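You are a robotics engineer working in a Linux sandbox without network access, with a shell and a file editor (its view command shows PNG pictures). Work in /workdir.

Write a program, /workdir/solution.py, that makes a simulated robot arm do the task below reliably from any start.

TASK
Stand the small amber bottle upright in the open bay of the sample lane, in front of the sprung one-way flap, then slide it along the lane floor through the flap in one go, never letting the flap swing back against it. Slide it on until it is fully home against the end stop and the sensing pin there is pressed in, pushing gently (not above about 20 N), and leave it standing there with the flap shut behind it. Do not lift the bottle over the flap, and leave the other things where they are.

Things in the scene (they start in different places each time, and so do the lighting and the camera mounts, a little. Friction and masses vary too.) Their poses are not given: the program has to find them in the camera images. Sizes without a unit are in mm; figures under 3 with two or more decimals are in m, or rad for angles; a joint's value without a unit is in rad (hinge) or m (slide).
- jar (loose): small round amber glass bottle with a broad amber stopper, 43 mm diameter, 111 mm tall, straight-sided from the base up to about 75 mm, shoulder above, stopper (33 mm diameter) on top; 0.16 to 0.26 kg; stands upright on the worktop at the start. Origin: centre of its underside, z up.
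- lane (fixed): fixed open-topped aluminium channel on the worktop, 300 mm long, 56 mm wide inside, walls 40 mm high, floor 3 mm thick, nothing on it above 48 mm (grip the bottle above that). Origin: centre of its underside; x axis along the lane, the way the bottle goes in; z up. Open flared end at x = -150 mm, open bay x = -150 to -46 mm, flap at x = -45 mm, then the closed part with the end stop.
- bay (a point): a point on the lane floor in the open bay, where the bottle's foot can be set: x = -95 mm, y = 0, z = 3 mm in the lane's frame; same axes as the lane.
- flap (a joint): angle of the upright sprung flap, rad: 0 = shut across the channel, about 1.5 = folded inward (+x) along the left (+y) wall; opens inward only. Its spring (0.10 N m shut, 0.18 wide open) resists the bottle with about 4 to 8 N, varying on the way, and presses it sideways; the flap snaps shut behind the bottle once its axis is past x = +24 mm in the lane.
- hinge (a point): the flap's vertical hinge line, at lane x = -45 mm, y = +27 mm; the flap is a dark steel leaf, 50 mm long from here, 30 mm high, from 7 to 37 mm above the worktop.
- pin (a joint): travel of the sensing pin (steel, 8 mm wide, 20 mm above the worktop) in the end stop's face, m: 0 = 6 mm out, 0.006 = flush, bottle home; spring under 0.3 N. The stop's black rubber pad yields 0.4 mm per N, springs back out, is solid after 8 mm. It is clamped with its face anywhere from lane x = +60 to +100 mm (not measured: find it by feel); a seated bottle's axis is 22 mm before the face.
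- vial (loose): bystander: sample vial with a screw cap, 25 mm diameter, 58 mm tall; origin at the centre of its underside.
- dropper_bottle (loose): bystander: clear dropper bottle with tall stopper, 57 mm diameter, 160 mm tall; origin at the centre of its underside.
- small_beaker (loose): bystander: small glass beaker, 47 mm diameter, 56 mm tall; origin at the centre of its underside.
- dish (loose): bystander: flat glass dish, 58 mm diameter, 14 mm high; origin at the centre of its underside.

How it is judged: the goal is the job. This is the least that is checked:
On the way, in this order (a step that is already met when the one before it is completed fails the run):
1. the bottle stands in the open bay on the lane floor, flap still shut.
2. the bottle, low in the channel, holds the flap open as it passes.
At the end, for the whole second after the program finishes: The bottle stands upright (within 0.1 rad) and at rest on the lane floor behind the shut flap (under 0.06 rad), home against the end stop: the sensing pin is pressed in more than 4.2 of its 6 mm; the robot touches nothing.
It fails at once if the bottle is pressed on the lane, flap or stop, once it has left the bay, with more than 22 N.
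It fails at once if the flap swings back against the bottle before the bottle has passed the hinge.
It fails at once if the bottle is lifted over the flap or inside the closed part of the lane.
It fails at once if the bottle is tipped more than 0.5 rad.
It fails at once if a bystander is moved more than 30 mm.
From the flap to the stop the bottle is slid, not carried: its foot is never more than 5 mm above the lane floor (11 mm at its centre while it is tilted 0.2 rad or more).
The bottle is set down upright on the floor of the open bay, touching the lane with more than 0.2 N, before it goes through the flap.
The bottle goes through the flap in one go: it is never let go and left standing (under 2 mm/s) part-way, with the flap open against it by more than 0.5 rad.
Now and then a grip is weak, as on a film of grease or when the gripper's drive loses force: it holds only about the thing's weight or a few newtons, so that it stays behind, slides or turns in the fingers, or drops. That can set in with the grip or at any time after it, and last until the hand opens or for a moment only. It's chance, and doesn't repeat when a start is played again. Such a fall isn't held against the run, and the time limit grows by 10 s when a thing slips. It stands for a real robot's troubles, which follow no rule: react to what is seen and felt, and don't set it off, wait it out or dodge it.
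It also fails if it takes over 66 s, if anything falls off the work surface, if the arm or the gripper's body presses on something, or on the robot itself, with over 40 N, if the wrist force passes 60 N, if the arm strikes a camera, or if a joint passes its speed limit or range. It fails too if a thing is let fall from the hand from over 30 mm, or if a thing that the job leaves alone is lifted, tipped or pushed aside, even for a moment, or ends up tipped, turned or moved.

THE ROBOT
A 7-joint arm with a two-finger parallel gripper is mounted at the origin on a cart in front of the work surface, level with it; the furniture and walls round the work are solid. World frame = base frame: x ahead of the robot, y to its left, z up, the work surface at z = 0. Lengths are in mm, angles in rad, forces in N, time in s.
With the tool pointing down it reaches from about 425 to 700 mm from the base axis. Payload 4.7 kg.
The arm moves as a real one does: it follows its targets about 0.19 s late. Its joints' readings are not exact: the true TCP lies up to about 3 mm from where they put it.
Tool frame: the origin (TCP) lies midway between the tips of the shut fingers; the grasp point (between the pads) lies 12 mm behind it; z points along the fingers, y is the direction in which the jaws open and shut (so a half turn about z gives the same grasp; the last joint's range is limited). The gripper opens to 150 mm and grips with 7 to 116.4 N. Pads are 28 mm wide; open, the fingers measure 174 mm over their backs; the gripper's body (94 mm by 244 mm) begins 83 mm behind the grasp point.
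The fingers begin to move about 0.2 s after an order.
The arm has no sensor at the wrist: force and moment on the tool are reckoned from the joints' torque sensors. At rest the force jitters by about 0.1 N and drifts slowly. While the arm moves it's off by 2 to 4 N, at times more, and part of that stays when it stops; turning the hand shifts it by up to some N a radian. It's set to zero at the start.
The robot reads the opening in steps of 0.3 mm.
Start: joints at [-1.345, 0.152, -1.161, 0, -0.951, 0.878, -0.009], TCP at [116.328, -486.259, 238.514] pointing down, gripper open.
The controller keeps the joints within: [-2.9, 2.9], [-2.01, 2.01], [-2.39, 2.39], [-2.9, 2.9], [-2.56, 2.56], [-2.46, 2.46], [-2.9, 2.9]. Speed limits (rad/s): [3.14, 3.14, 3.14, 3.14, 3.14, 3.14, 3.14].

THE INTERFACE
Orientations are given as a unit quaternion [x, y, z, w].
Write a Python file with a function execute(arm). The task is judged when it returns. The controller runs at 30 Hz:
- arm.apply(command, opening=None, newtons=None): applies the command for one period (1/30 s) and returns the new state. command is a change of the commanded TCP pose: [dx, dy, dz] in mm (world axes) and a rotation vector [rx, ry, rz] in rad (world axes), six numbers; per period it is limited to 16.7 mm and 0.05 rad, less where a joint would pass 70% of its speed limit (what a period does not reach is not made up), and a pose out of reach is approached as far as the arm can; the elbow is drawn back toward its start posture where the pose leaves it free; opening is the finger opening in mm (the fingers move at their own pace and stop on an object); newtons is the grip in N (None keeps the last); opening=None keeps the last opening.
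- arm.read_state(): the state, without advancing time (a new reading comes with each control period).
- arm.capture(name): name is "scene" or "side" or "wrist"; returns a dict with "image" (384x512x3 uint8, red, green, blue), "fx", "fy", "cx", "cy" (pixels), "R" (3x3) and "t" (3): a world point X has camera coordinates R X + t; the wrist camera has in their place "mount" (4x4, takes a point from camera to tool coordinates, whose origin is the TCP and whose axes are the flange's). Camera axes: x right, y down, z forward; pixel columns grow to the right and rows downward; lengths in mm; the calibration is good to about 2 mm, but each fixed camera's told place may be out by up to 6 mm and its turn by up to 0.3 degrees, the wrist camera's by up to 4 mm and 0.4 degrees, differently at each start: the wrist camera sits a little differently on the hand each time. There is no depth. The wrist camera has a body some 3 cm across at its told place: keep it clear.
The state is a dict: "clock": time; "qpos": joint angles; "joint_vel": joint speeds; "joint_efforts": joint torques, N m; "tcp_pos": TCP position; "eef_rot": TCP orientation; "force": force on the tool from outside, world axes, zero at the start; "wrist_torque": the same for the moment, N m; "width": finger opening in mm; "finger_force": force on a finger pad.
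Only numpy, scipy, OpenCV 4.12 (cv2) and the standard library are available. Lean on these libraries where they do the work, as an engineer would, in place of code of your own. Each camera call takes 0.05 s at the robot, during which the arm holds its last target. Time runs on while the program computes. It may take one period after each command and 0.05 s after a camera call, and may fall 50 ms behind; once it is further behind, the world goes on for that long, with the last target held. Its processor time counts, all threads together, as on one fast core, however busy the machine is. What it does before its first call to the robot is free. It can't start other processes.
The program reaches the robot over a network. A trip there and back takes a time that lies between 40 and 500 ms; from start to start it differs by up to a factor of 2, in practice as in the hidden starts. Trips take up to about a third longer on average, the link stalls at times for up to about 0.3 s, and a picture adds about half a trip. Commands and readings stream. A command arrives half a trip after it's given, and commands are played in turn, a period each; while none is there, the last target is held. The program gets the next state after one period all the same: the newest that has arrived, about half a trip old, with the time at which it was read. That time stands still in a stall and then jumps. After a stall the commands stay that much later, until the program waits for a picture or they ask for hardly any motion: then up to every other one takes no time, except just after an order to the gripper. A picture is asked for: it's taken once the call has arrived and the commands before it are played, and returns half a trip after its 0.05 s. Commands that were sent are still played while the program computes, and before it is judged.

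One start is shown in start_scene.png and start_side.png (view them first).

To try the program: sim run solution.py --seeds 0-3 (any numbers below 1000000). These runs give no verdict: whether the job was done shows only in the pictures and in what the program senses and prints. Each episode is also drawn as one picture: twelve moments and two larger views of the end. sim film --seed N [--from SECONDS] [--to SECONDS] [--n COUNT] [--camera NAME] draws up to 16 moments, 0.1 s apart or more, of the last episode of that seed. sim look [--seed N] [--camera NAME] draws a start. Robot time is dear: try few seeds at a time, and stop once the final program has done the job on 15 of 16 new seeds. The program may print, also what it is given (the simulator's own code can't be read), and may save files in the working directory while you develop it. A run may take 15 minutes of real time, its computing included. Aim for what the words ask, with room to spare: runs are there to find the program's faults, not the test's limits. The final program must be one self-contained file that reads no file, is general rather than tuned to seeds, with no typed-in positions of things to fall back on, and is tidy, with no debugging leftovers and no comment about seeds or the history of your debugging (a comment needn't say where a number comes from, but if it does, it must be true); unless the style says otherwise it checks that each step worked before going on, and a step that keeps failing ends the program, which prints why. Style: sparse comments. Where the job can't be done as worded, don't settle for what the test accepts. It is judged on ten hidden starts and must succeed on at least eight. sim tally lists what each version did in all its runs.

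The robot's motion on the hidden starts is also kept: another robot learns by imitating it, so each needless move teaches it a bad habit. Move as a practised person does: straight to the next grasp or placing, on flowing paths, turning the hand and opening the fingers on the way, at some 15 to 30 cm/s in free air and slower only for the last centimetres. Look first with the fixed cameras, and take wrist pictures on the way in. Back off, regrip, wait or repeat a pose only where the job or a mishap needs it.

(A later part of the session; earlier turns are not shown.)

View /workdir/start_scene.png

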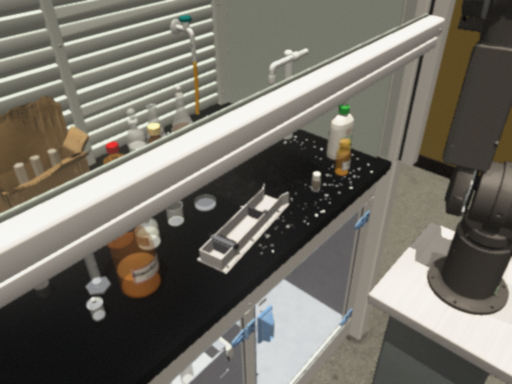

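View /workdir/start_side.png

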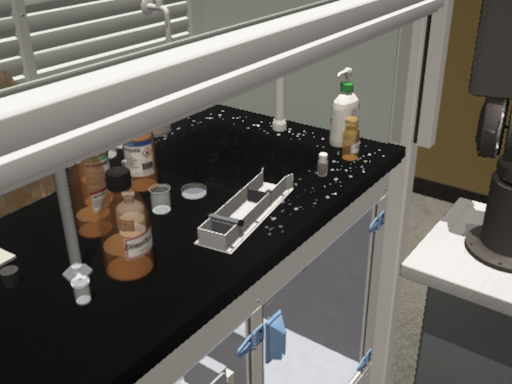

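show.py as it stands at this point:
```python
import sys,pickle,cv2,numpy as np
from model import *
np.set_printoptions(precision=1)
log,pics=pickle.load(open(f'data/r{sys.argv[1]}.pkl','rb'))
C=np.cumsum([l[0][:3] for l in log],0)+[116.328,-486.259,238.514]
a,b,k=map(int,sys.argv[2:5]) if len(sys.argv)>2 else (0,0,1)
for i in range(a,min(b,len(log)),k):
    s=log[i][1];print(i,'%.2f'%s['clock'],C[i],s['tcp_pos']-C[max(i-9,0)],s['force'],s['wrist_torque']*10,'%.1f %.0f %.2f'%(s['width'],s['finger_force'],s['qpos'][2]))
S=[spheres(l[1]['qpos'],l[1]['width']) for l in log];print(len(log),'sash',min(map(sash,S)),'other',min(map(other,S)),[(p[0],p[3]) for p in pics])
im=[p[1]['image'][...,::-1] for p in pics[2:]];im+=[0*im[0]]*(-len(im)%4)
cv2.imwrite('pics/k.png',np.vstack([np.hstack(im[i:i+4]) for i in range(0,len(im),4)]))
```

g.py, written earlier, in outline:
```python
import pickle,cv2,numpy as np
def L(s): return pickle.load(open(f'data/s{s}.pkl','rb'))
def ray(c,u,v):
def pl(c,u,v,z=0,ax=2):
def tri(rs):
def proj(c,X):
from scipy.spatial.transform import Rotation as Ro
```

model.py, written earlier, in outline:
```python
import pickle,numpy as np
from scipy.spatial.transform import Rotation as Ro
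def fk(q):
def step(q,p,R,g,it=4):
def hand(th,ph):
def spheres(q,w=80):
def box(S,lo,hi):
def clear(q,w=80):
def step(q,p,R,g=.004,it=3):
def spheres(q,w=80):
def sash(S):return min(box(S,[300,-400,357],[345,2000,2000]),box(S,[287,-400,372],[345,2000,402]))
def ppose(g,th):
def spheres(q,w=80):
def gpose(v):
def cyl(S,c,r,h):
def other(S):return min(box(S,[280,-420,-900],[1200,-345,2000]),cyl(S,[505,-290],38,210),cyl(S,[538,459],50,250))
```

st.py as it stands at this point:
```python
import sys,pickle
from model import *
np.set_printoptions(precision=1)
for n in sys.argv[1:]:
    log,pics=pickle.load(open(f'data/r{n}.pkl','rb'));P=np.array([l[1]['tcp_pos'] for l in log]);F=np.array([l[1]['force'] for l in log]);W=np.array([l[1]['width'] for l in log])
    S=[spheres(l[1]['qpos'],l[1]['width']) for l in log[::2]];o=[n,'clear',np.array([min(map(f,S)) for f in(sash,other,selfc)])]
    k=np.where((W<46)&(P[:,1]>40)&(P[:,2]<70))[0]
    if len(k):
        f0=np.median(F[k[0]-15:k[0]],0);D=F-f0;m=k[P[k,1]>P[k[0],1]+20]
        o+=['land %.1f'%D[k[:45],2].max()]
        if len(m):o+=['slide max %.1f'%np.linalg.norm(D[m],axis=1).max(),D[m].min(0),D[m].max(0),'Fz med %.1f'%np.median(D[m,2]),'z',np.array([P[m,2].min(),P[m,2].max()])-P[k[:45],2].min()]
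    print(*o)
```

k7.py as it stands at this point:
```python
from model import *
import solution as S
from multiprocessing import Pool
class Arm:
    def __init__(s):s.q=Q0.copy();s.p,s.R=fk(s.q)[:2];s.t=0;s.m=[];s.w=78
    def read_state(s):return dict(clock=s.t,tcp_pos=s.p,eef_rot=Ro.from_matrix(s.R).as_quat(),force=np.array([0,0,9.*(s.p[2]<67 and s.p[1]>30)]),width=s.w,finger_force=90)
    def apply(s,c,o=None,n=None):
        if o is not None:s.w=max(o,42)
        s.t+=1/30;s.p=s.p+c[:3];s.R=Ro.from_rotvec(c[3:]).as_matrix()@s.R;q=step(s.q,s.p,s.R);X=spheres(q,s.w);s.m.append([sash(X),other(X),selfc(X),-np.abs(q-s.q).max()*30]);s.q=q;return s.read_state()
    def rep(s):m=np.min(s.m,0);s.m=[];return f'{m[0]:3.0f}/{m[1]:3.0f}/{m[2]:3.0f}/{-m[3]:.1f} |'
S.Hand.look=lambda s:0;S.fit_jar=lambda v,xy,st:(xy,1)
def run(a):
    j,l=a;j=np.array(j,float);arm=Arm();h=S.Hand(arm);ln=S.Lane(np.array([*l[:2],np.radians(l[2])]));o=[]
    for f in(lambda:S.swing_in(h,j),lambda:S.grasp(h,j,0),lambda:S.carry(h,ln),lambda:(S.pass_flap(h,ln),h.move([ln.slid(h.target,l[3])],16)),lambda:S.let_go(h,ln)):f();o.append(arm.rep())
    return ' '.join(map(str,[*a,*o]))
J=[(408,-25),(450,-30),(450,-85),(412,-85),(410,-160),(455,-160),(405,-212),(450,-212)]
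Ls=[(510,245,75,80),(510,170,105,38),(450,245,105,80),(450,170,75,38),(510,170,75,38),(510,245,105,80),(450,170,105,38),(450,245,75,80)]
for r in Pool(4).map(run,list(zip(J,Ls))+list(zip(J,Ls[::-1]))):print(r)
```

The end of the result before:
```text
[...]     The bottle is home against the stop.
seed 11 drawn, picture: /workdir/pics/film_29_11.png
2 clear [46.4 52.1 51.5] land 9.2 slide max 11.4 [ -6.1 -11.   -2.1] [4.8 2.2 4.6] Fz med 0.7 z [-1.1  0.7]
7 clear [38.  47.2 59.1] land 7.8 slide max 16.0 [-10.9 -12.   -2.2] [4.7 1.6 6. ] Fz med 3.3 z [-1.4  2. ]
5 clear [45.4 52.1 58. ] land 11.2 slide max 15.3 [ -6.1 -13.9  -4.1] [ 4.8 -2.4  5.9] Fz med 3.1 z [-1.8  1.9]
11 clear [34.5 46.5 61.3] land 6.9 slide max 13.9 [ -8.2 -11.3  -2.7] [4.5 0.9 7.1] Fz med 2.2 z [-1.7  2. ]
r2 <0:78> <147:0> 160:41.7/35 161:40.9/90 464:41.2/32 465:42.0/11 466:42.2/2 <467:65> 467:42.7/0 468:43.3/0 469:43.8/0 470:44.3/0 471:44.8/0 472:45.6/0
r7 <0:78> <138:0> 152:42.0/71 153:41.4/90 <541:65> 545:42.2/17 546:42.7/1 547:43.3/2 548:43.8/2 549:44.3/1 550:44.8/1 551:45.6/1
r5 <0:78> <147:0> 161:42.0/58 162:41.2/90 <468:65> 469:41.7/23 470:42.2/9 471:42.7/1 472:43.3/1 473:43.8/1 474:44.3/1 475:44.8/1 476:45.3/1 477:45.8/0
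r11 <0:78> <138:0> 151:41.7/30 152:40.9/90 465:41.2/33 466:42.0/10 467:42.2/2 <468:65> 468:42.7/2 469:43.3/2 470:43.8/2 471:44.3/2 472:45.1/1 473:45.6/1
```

```bash
cd /workdir; python3 show.py 7 235 570 6; python3 show.py 5 380 490 5
```

View /workdir/pics/film_27_7.png

```text
235 8.42 [454.5  90.   80.4] [-0.5  2.  -1.8] [-2.8  1.  -0.5] [13.5 19.8 -2. ] 41.4 90 -2.15
241 8.62 [454.5  90.   70.7] [-0.2  0.8 -1.7] [-2.8  0.2  0. ] [12.5 19.5 -2.3] 41.4 90 -2.15
247 8.81 [454.5  90.   68.1] [-0.   0.3 -1.1] [-2.5  2.  -2. ] [15.7 20.3 -1.3] 41.4 90 -2.16
253 9.01 [454.5  90.   66.6] [0.  0.  0.4] [-2.6  2.6 -1.3] [15.8 20.  -0.9] 41.4 90 -2.16
259 9.21 [454.5  90.   65. ] [ 0.  0. -0.] [-2.9  2.9 -1.5] [16.  20.1 -0.9] 41.4 90 -2.16
265 9.41 [454.5  90.   63.4] [0.4 0.1 1.4] [-4.6  4.1  3.1] [11.7 14.4 -0.5] 41.4 90 -2.16
271 9.61 [454.8  91.4  66.9] [0.7 0.  2.9] [-6.   6.   6.9] [ 8.9 10.3  0. ] 41.4 90 -2.17
277 9.81 [456.2  97.3  67.2] [ 0.5 -0.1  0.4] [-6.3  4.9  5.4] [10.3 12.9 -0.9] 41.4 90 -2.17
283 10.02 [458.  104.6  67.3] [ 0.2 -2.9  0. ] [-5.5  1.3  3. ] [ 8.2 16.7 -6.2] 41.4 90 -2.17
289 10.22 [459.7 111.9  67.3] [ 1.3 -6.8 -0.1] [-2.6 -1.1 -2. ] [13.9 20.6 -4.8] 41.4 90 -2.18
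295 10.42 [461.2 119.2  67.3] [ 0.7 -1.3  0. ] [-3.5  1.3 -1.9] [14.1 22.  -2.1] 41.4 90 -2.19
301 10.62 [463.1 126.5  67.2] [0.2 0.3 0.2] [-3.2 -0.2 -1.9] [ 9.8 24.2 -7.2] 41.4 90 -2.20
307 10.82 [465.1 133.7  67.1] [-0.3 -2.   0.4] [-4.5 -3.9 -1.9] [  5.9  24.5 -12.6] 41.4 90 -2.20
313 11.02 [467.1 140.9  67. ] [-0.9 -4.1  0.6] [-5.  -4.9 -2.3] [  4.1  25.8 -16.5] 41.4 90 -2.21
319 11.21 [469.1 148.1  66.9] [-0.8 -5.5  1. ] [-3.9 -8.  -2.4] [  0.5  24.8 -19.5] 41.4 90 -2.22
325 11.37 [471.1 155.4  66.8] [-1.1 -8.3  1.6] [ -1.1 -11.2  -2.1] [ -1.8  21.  -20.2] 41.4 90 -2.22
331 11.37 [472.1 159.   66.8] [ -3.  -15.5   1.7] [ -1.1 -11.2  -2.1] [ -1.8  21.  -20.2] 41.4 90 -2.22
337 11.82 [473.7 163.8  66.8] [ -1.5 -11.1   2.2] [ 1.5 -8.8 -1. ] [  0.   16.9 -13.6] 41.4 90 -2.23
343 12.01 [475.7 170.   66.7] [-0.8 -7.8  2. ] [ 1.7 -6.9 -2.3] [  2.5  17.9 -10.3] 41.4 90 -2.23
349 12.22 [477.7 176.4  66.6] [-1.  -7.4  1.6] [ 1.9 -6.1 -2. ] [ 3.1 18.1 -8.6] 41.4 90 -2.24
355 12.42 [479.8 183.   66.6] [-1.1 -7.3  1.4] [-0.9 -4.4 -1.4] [ 3.6 20.5 -8.8] 41.4 90 -2.24
361 12.61 [481.7 190.2  66.5] [-1.2 -7.1  1.2] [-0.8 -2.3 -1.7] [ 5.3 20.8 -6.5] 41.4 90 -2.25
367 12.81 [483.2 196.3  66.5] [-1.2 -7.   0.9] [-0.4 -2.2 -1. ] [ 4.7 19.9 -5.5] 41.4 90 -2.25
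373 13.02 [484.4 200.7  66.5] [-1.1 -5.4  0.6] [-1.9 -2.2 -0.3] [ 3.6 20.6 -6.6] 41.4 90 -2.26
379 13.22 [485.1 203.5  66.5] [-0.8 -3.7  0.6] [-0.7 -2.3  0.6] [ 1.7 18.4 -6. ] 41.4 90 -2.27
385 13.42 [485.9 206.2  66.5] [-0.6 -1.9  0.6] [-0.7 -1.   1.1] [ 3.1 16.2 -2. ] 41.4 90 -2.27
391 13.61 [486.7 208.9  66.5] [-1.1 -4.   0.5] [-1.2 -2.2  2.4] [ 0.9 14.7 -4.8] 41.4 90 -2.27
397 13.81 [487.5 211.6  66.5] [-1.  -2.2  0.3] [-4.1 -2.3  4.7] [-0.9 14.6 -7.4] 41.4 90 -2.26
403 14.01 [488.3 214.2  66.6] [-1.2 -2.   0.2] [-4.9 -2.9  4.8] [-2.  13.3 -9.3] 41.4 90 -2.25
409 14.22 [489.2 216.9  66.7] [-1.3 -1.4  0.2] [-5.9 -4.2  4.6] [ -2.7  14.9 -10.9] 41.4 90 -2.24
415 14.41 [490.1 219.6  66.9] [-1.5 -0.9  0.1] [-5.5 -4.4  4.5] [ -2.8  14.6 -10.5] 41.4 90 -2.23
421 14.62 [491.  222.2  66.9] [-1.6 -0.5 -0.1] [-6.1 -4.1  3.2] [ -1.8  16.4 -10.7] 41.4 90 -2.22
427 14.82 [491.9 224.9  67. ] [-1.7 -0.4 -0.2] [-5.7 -4.6  3.5] [ -2.5  16.1 -10.6] 41.4 90 -2.22
433 15.01 [492.8 227.6  67. ] [-1.8 -0.5 -0.2] [-5.3 -4.6  3. ] [ -2.   16.4 -10.4] 41.4 90 -2.21
439 15.22 [493.6 230.2  67. ] [-1.8 -0.6 -0.2] [-5.1 -4.5  3. ] [ -1.9  16.2 -10.3] 41.4 90 -2.20
445 15.42 [494.4 232.9  67. ] [-1.8 -0.7 -0.3] [-5.6 -4.3  3.2] [ -2.2  16.  -10.5] 41.4 90 -2.19
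451 15.62 [495.2 235.6  67.1] [-1.8 -0.8 -0.3] [-6.5 -4.3  4. ] [ -2.5  15.9 -10.7] 41.4 90 -2.19
457 15.81 [495.9 238.3  67.2] [-1.9 -1.  -0.3] [-6.2 -3.2  4.3] [ -1.6  15.8 -10. ] 41.4 90 -2.18
463 16.01 [496.7 241.   67.3] [-1.9 -1.  -0.4] [-5.6 -2.9  4.7] [-1.8 14.9 -9.4] 41.4 90 -2.17
469 16.22 [497.4 243.7  67.4] [-1.8 -0.8 -0.5] [-5.9 -2.3  3.8] [-0.5 16.  -8.7] 41.4 90 -2.16
475 16.42 [498.1 246.4  67.5] [-1.9 -0.7 -0.7] [-5.2 -2.8  3.8] [-0.8 15.7 -8.6] 41.4 90 -2.16
481 16.62 [498.8 249.1  67.5] [-1.9 -0.5 -0.8] [-5.8 -2.7  3.3] [-0.2 16.8 -8.7] 41.4 90 -2.15
487 16.82 [499.6 251.8  67.5] [-1.9 -0.5 -0.8] [-4.5 -2.8  2.6] [-0.3 16.5 -8.2] 41.4 90 -2.14
493 17.01 [500.3 254.5  67.5] [-2.  -0.6 -0.9] [-4.6 -3.6  2.5] [-0.7 17.  -9.1] 41.4 90 -2.14
499 17.21 [501.  257.3  67.5] [-2.  -0.7 -0.9] [-4.9 -3.1  2.4] [-0.1 17.2 -8.6] 41.4 90 -2.13
505 17.41 [501.7 260.   67.5] [-2.1 -2.  -0.9] [-7.6 -5.5  2.5] [ -3.1  20.3 -14.7] 41.4 90 -2.12
511 17.62 [502.4 262.7  67.5] [-2.2 -3.3 -0.9] [-8.8 -6.6  2.8] [ -4.8  22.3 -19. ] 41.4 90 -2.12
517 17.81 [501.7 260.   67.5] [-2.2 -4.8 -0.9] [-10.9  -8.8   1.5] [ -6.4  25.9 -24.2] 41.4 90 -2.11
523 18.02 [500.4 254.9  67.5] [-1.9 -4.8 -0.9] [-13.1 -10.1   2.3] [ -9.3  28.2 -29.2] 41.4 90 -2.11
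529 18.21 [499.7 252.4  67.5] [-0.5  0.6 -0.9] [-13.5 -10.1   3.5] [ -9.8  25.9 -28.8] 41.4 90 -2.11
535 18.42 [499.9 252.9  67.5] [-0.2  3.8 -1. ] [-6.2 -4.5  4.4] [ -4.4  16.6 -13.7] 41.4 90 -2.11
541 18.62 [500.  253.4  67.5] [-0.5  3.7 -1. ] [-3.9 -3.2  3.9] [ -2.4  14.7 -10.7] 41.4 90 -2.12
547 18.81 [500.  253.4  67.5] [-0.9  3.6 -1.7] [-5.  -1.7  3. ] [ 1.5 16.4 -8.9] 43.3 2 -2.12
553 19.02 [500.  253.4  67.5] [-0.8  4.  -2. ] [-4.7 -0.3  0.3] [ 5.2 20.7 -3.8] 46.6 0 -2.12
559 19.21 [497.4 254.1  68.4] [-0.4  2.1 -1. ] [-3.8  0.7 -1.4] [ 7.3 21.9 -1.7] 63.7 0 -2.13
565 19.42 [477.2 260.4  75. ] [-0.1  0.5 -0.4] [-3.5  1.9 -0.9] [ 8.1 21.3 -0.6] 65.0 0 -2.13
602 sash 37.61144646853705 other 47.19020539754019 [('scene', 0), ('side', 0), ('wrist', 88), ('wrist', 602)]
380 13.28 [486.5 192.5  66. ] [-0.3 -1.8  0.7] [-4.4 -8.8 -1. ] [ 15.8  25.4 -32.5] 41.2 90 -2.29
385 13.45 [486.7 194.8  66. ] [-0.1 -1.5  0.7] [-5.8 -8.8 -1.6] [ 17.9  29.1 -34.4] 41.2 90 -2.28
390 13.62 [486.8 197.2  66. ] [ 0.1 -0.6  0.7] [-5.6 -7.9 -1.7] [ 17.4  29.  -31.4] 41.2 90 -2.27
395 13.78 [486.9 199.5  66. ] [0.3 0.3 0.7] [-4.8 -7.1 -2.5] [ 19.6  31.6 -27.7] 41.2 90 -2.27
400 13.95 [487.  201.8  66. ] [0.3 0.  0.7] [-4.8 -7.5 -1.5] [ 16.8  28.3 -29. ] 41.2 90 -2.26
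405 14.12 [487.1 204.2  66. ] [0.3 0.  0.7] [-4.8 -7.2 -1. ] [ 15.7  27.1 -28.9] 41.2 90 -2.25
410 14.28 [487.2 206.5  66. ] [ 0.3 -0.1  0.7] [-4.4 -7.1 -2. ] [ 16.9  28.6 -26.8] 41.2 90 -2.25
415 14.45 [487.3 208.8  66. ] [ 0.3 -0.1  0.7] [-5.4 -7.  -2.3] [ 18.3  30.2 -28.7] 41.2 90 -2.24
420 14.62 [487.4 211.2  66. ] [ 0.3 -0.2  0.7] [-5.5 -6.8 -2.3] [ 17.7  30.7 -28.6] 41.2 90 -2.24
425 14.78 [487.5 213.5  66. ] [ 0.2 -1.5  0.7] [-6.2 -9.4 -1.9] [ 15.2  29.9 -35.5] 41.2 90 -2.23
430 14.95 [487.6 215.8  66. ] [ 0.1 -2.8  0.7] [ -7.1 -10.4  -1.2] [ 10.9  27.5 -38.8] 41.2 90 -2.22
435 15.12 [487.7 218.2  66. ] [ 0.  -4.1  0.7] [ -8.5 -11.7  -1.6] [ 10.3  29.  -44.1] 41.2 90 -2.22
440 15.26 [487.5 217.7  66. ] [-0.  -5.6  0.8] [ -9.2 -12.6  -1.6] [  8.8  29.8 -45.8] 41.2 90 -2.21
445 15.45 [487.3 213.1  66. ] [-0.1 -7.2  0.9] [ -8.9 -13.8  -2.5] [  9.3  32.6 -47.5] 41.2 90 -2.21
450 15.62 [487.1 209.7  66. ] [ 0.1 -5.3  0.9] [ -9.  -13.4  -2.6] [  9.2  32.2 -47.5] 41.2 90 -2.21
455 15.78 [487.  207.6  66. ] [ 0.1 -1.3  0.8] [ -7.  -10.9  -2.3] [ 11.6  30.1 -39.6] 41.2 90 -2.21
460 15.95 [487.  207.7  66. ] [-0.3  0.5  0.7] [-3.7 -5.8 -0.4] [ 14.8  21.2 -28.2] 41.2 90 -2.22
465 16.12 [487.  208.2  66. ] [-0.3  2.2  0.7] [-2.6 -4.5 -0.4] [ 16.1  20.4 -24.7] 41.2 90 -2.22
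470 16.28 [487.1 208.4  66. ] [-0.4  1.8  0.7] [-4.7 -4.6  0.5] [ 16.5  22.6 -25.6] 42.2 9 -2.22
475 16.45 [487.1 208.4  66. ] [-0.9  2.5 -1. ] [-5.6 -4.8 -4.3] [ 22.1  34.  -24. ] 44.8 1 -2.22
480 16.61 [487.1 208.4  66. ] [-0.9  2.7 -1.2] [-4.4 -4.1 -4.6] [ 23.2  34.6 -18.7] 50.5 0 -2.22
485 16.78 [482.5 209.9  67.6] [-0.6  2.3 -1.1] [-4.8 -3.7 -3.9] [ 21.4  32.2 -21.4] 64.5 0 -2.22
526 sash 45.40406388837137 other 52.13673615065081 [('scene', 0), ('side', 0), ('wrist', 97), ('wrist', 526)]
```

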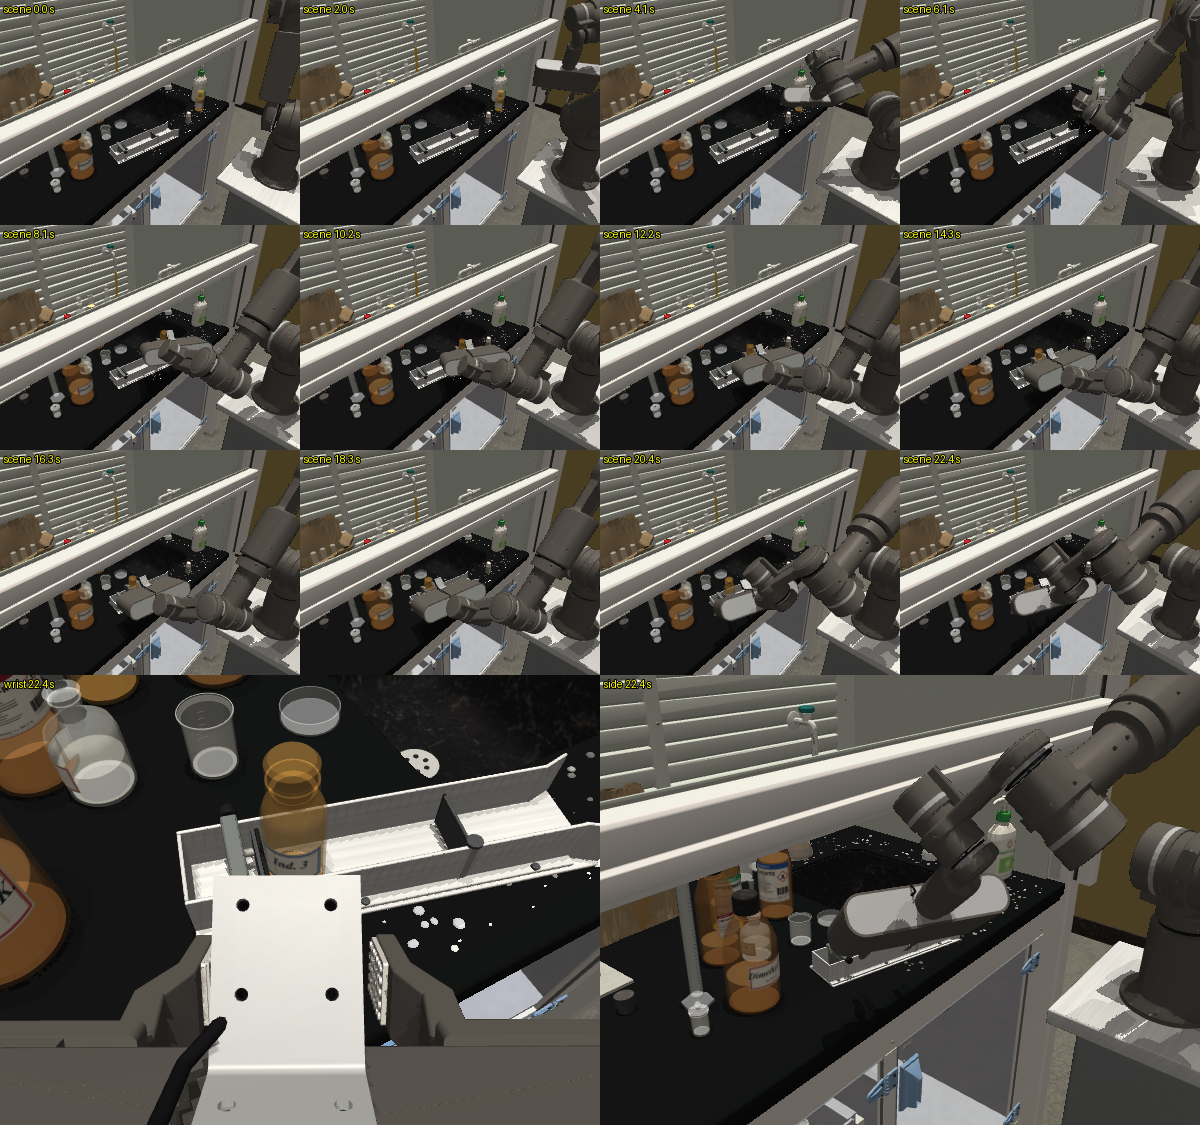

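```bash
cd /workdir; cat > m4.py <<'E'
from g import *
from model import fk
log,pics=pickle.load(open('data/r0.pkl','rb'));o=[]
for i in(4,5,14,15):
    c=pics[i][1];p,R,P,J=fk(pics[i][2]['qpos']);im=cv2.resize(np.clip(c['image'][...,::-1]*1.5,0,255).astype('u1'),None,fx=3,fy=3,interpolation=2);a=np.linspace(0,6.3,30)[:,None]
    ax=-J[3:,4];u=np.cross(ax,R[:,2]);ring=np.cos(a)*u+np.sin(a)*R[:,2]
    def dr(X,col):cv2.polylines(im,[((proj(c,X)+.5)*3).astype('i4')],False,col)
    for C,r,w in[(P[4],48,58),(P[4],42,-52),(P[5],27,48),(P[5],32,-75)]:dr(C+w*ax+r*ring,(0,255,0) if w>0 else (0,0,255))
    f=J[3:,3];ring=np.cos(a)*ax+np.sin(a)*np.cross(f,ax)
    for d,r in((90,45),(150,52),(250,55)):dr(P[4]-d*f+r*ring,(255,200,0))
    o.append(im[:750,650:])
cv2.imwrite('pics/k.png',np.vstack([np.hstack(o[:2]),np.hstack(o[2:])]))
E
python3 m4.py
```

View /workdir/pics/k.png

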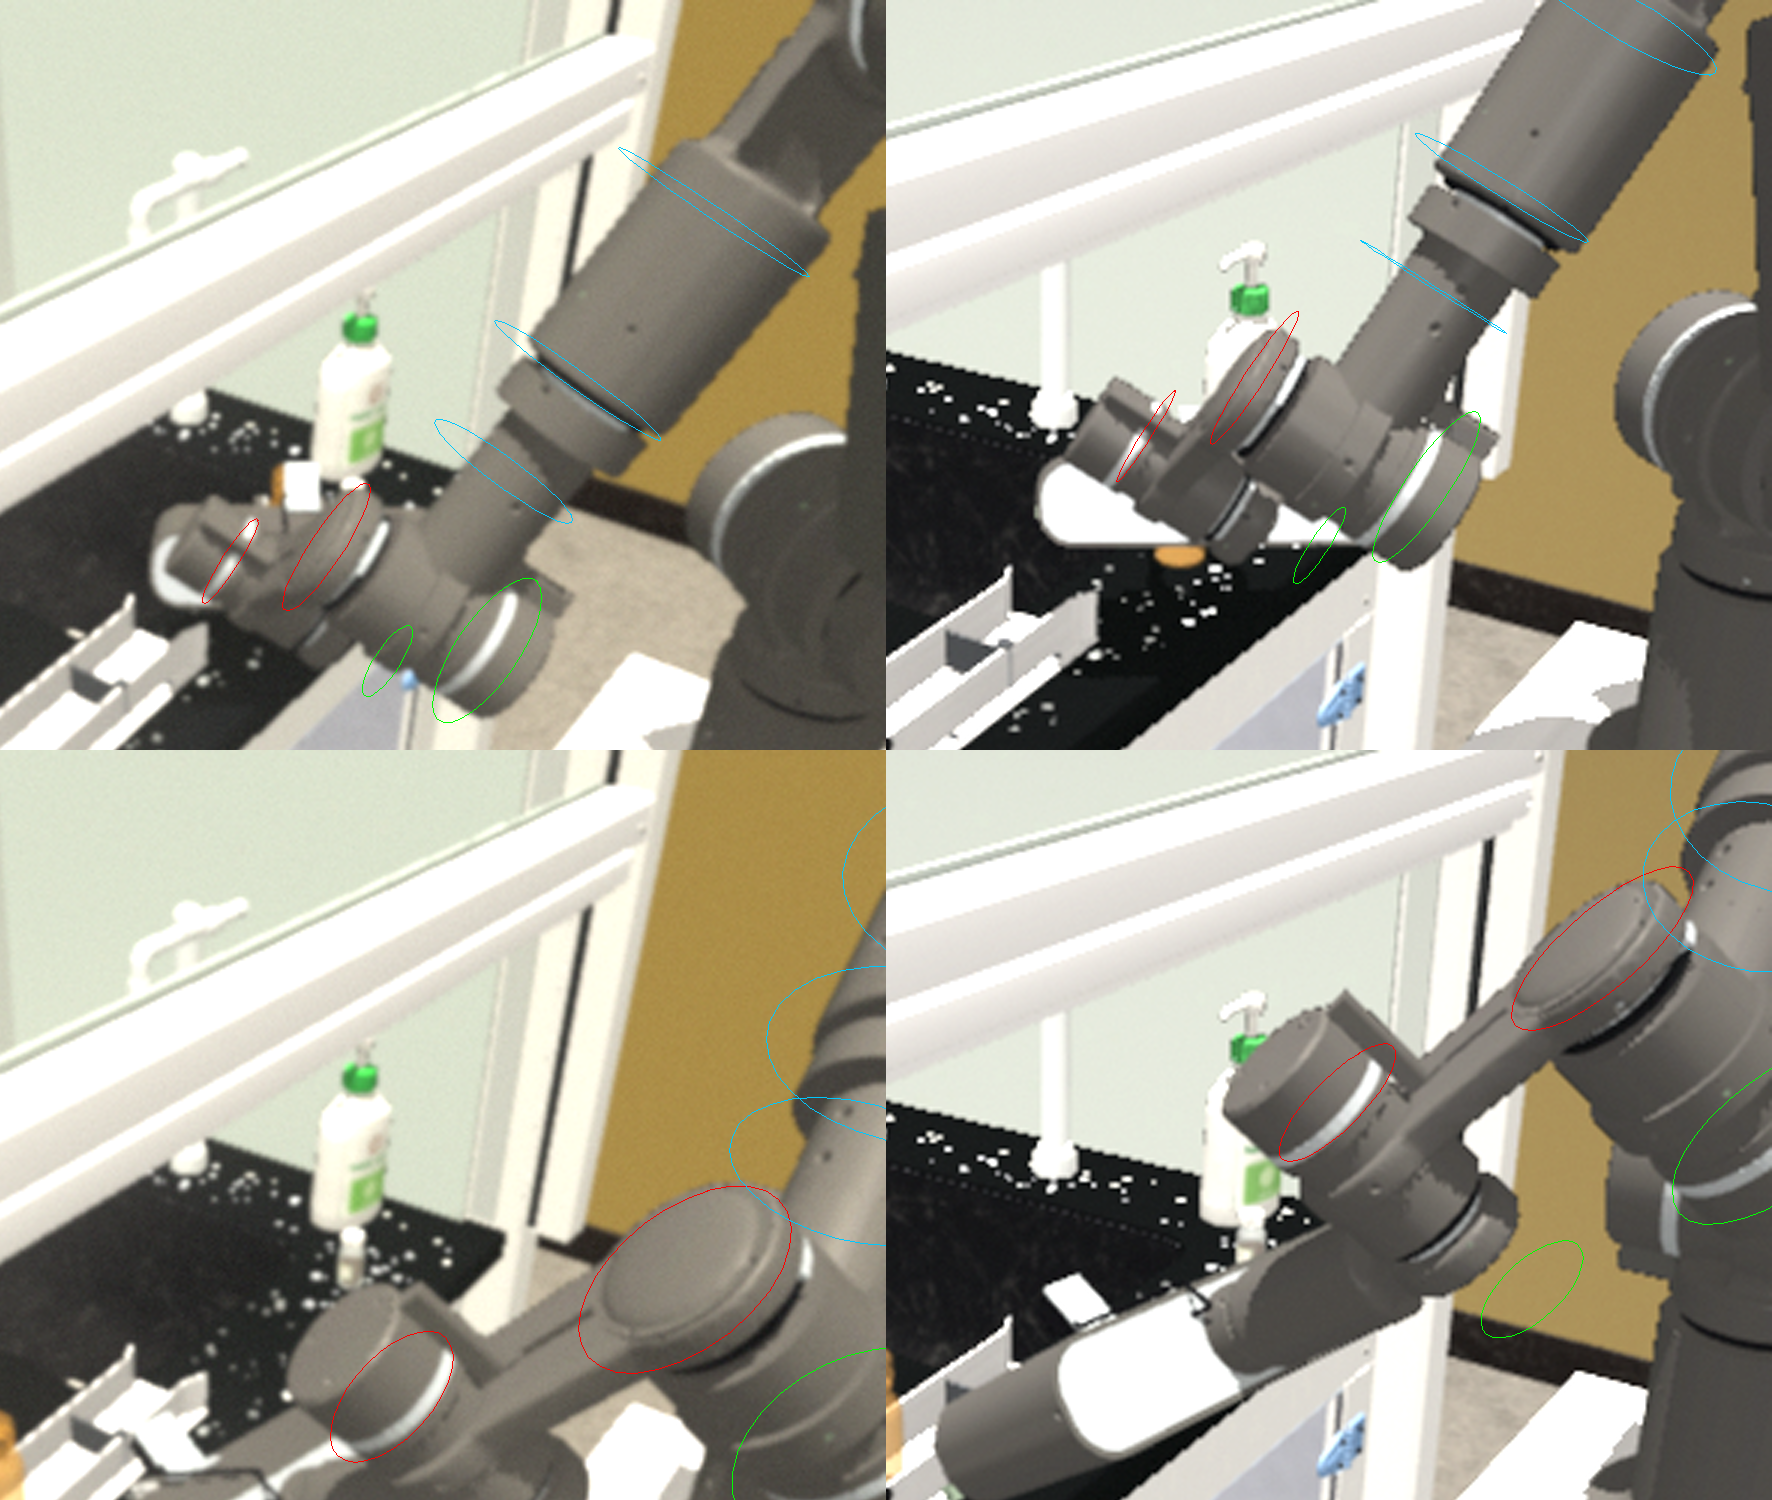

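```bash
cd /workdir; cat >> model.py <<'E'
def spheres(q,w=80):
    p,R,P,J=fk(q);t=np.linspace(0,1,10)[:,None];a=np.linspace(0,6.28,24)[:,None];ax=-J[3:,4];u=np.cross(ax,R[:,2]);ring=np.cos(a)*u+np.sin(a)*R[:,2];l=(P[4]-P[5])/114.84
    o=[np.c_[C+s*ax+r*ring,0*a] for C,r,s in[(P[4],47,86),(P[4],47,40),(P[4],42,-30),(P[4],38,-60),(P[5],30,-109),(P[5],30,-90),(P[5],30,-70),(P[5],32,-50),(P[5],28,20),((P[4]+P[5])/2,30,-58)]]
    o.append([np.r_[P[5]+33*l-s*ax,6] for s in(103,80)])
    o.append(np.c_[P[5]+t*160*R[:,2],0*t+27]);o.append(np.c_[P[4]+t*(P[2]-P[4]),np.where(t>.25,50,30)])
    o.append(np.c_[p+BODY@R.T,np.zeros(len(BODY))]);o.append([np.r_[p+R@[-82,0,-202],20]])
    o.append([np.r_[p+R@[0,s*(w/2+6),z],15] for s in(1,-1) for z in(-12,-40,-70)])
    return np.vstack(o)
E
python3 st.py 1 2 4 7 5 11 | cut -c1-30; sed -i 's/(S.pass_flap(h,ln),h.move/(h.move([S.side_grip(ln.point(24),72)],40),h.move/; s/S.let_go(h,ln)/S.let_go(h,ln,l[3])/' k7.py; OMP_NUM_THREADS=1 python3 k7.py
```

```text
1 clear [-15.   48.6  52.6] la
2 clear [12.9 52.1 51.5] land 
4 clear [-9.8 47.2 59.2] land 
7 clear [-10.7  47.2  59.2] la
5 clear [11.  52.1 58. ] land 
11 clear [-12.   46.5  59.2] l
(408, -25) (510, 245, 75, 80)  39/ 53/ 37/1.8 |  39/218/ 41/0.9 |  16/129/ 81/0.7 |  99/ 17/ 68/0.1 |  -9/ 17/100/1.2 |
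(450, -30) (510, 170, 105, 38)  25/ 53/ 61/1.6 |  19/192/ 61/1.0 |  -0/167/ 74/0.7 |  82/ 84/ 73/0.1 |  44/ 84/ 68/1.0 |
(450, -85) (450, 245, 105, 80)  20/ 53/ 60/1.5 |   3/145/ 60/1.1 |  -4/132/ 74/0.7 | 105/ 85/ 78/0.1 |  80/ 75/ 99/0.8 |
(412, -85) (450, 170, 75, 38)  29/ 53/ 44/1.7 |  16/168/ 44/1.0 |   1/168/ 75/0.7 | 102/100/ 82/0.1 |  48/ 99/ 89/0.7 |
(410, -160) (510, 170, 75, 38)  24/ 52/ 58/1.9 |  -2/104/ 58/1.0 |  -6/104/ 70/0.7 |  87/ 78/ 75/0.1 |   2/ 75/ 80/1.0 |
(455, -160) (510, 245, 105, 80)  17/ 48/ 60/1.5 | -10/ 81/ 59/1.4 |  -6/ 81/ 68/0.8 |  89/ 53/ 71/0.1 |  46/ 42/ 82/1.1 |
(405, -212) (450, 170, 105, 38)  23/ 49/ 61/1.9 |  -9/ 58/ 61/1.2 |  -5/ 62/ 67/0.8 |  90/112/ 88/0.1 |  67/111/ 91/0.8 |
(450, -212) (450, 245, 75, 80)  22/ 45/ 60/1.5 | -13/ 43/ 60/1.9 |  -3/ 43/ 66/0.9 | 124/ 61/ 85/0.1 |  45/ 50/111/0.9 |
(408, -25) (450, 245, 75, 80)  39/ 53/ 37/1.8 |  39/218/ 41/0.9 |  19/151/ 83/0.7 | 124/ 61/ 76/0.1 |  45/ 50/108/0.9 |
(450, -30) (450, 170, 105, 38)  25/ 53/ 61/1.6 |  19/192/ 61/1.0 |   2/176/ 78/0.7 |  89/112/ 82/0.1 |  67/111/ 86/0.8 |
(450, -85) (510, 245, 105, 80)  20/ 53/ 60/1.5 |   3/145/ 60/1.1 |  -5/119/ 74/0.7 |  88/ 53/ 70/0.0 |  46/ 42/ 80/1.1 |
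(412, -85) (510, 170, 75, 38)  29/ 53/ 44/1.7 |  16/168/ 44/1.0 |   0/168/ 75/0.7 |  87/ 78/ 74/0.1 |   2/ 75/ 79/1.0 |
(410, -160) (450, 170, 75, 38)  24/ 52/ 58/1.9 |  -2/104/ 58/1.0 |  -5/104/ 70/0.7 | 102/100/ 85/0.1 |  48/ 99/ 92/0.7 |
(455, -160) (450, 245, 105, 80)  17/ 48/ 60/1.5 | -10/ 81/ 59/1.4 |  -6/ 81/ 68/0.8 | 106/ 85/ 81/0.1 |  80/ 75/101/0.8 |
(405, -212) (510, 170, 105, 38)  23/ 49/ 61/1.9 |  -9/ 58/ 61/1.2 |  -5/ 62/ 67/0.8 |  84/ 84/ 76/0.1 |  44/ 84/ 72/1.0 |
(450, -212) (510, 245, 75, 80)  22/ 45/ 60/1.5 | -13/ 43/ 60/1.9 |  -3/ 43/ 66/0.9 | 100/ 17/ 73/0.1 |  -9/ 17/102/1.2 |
```

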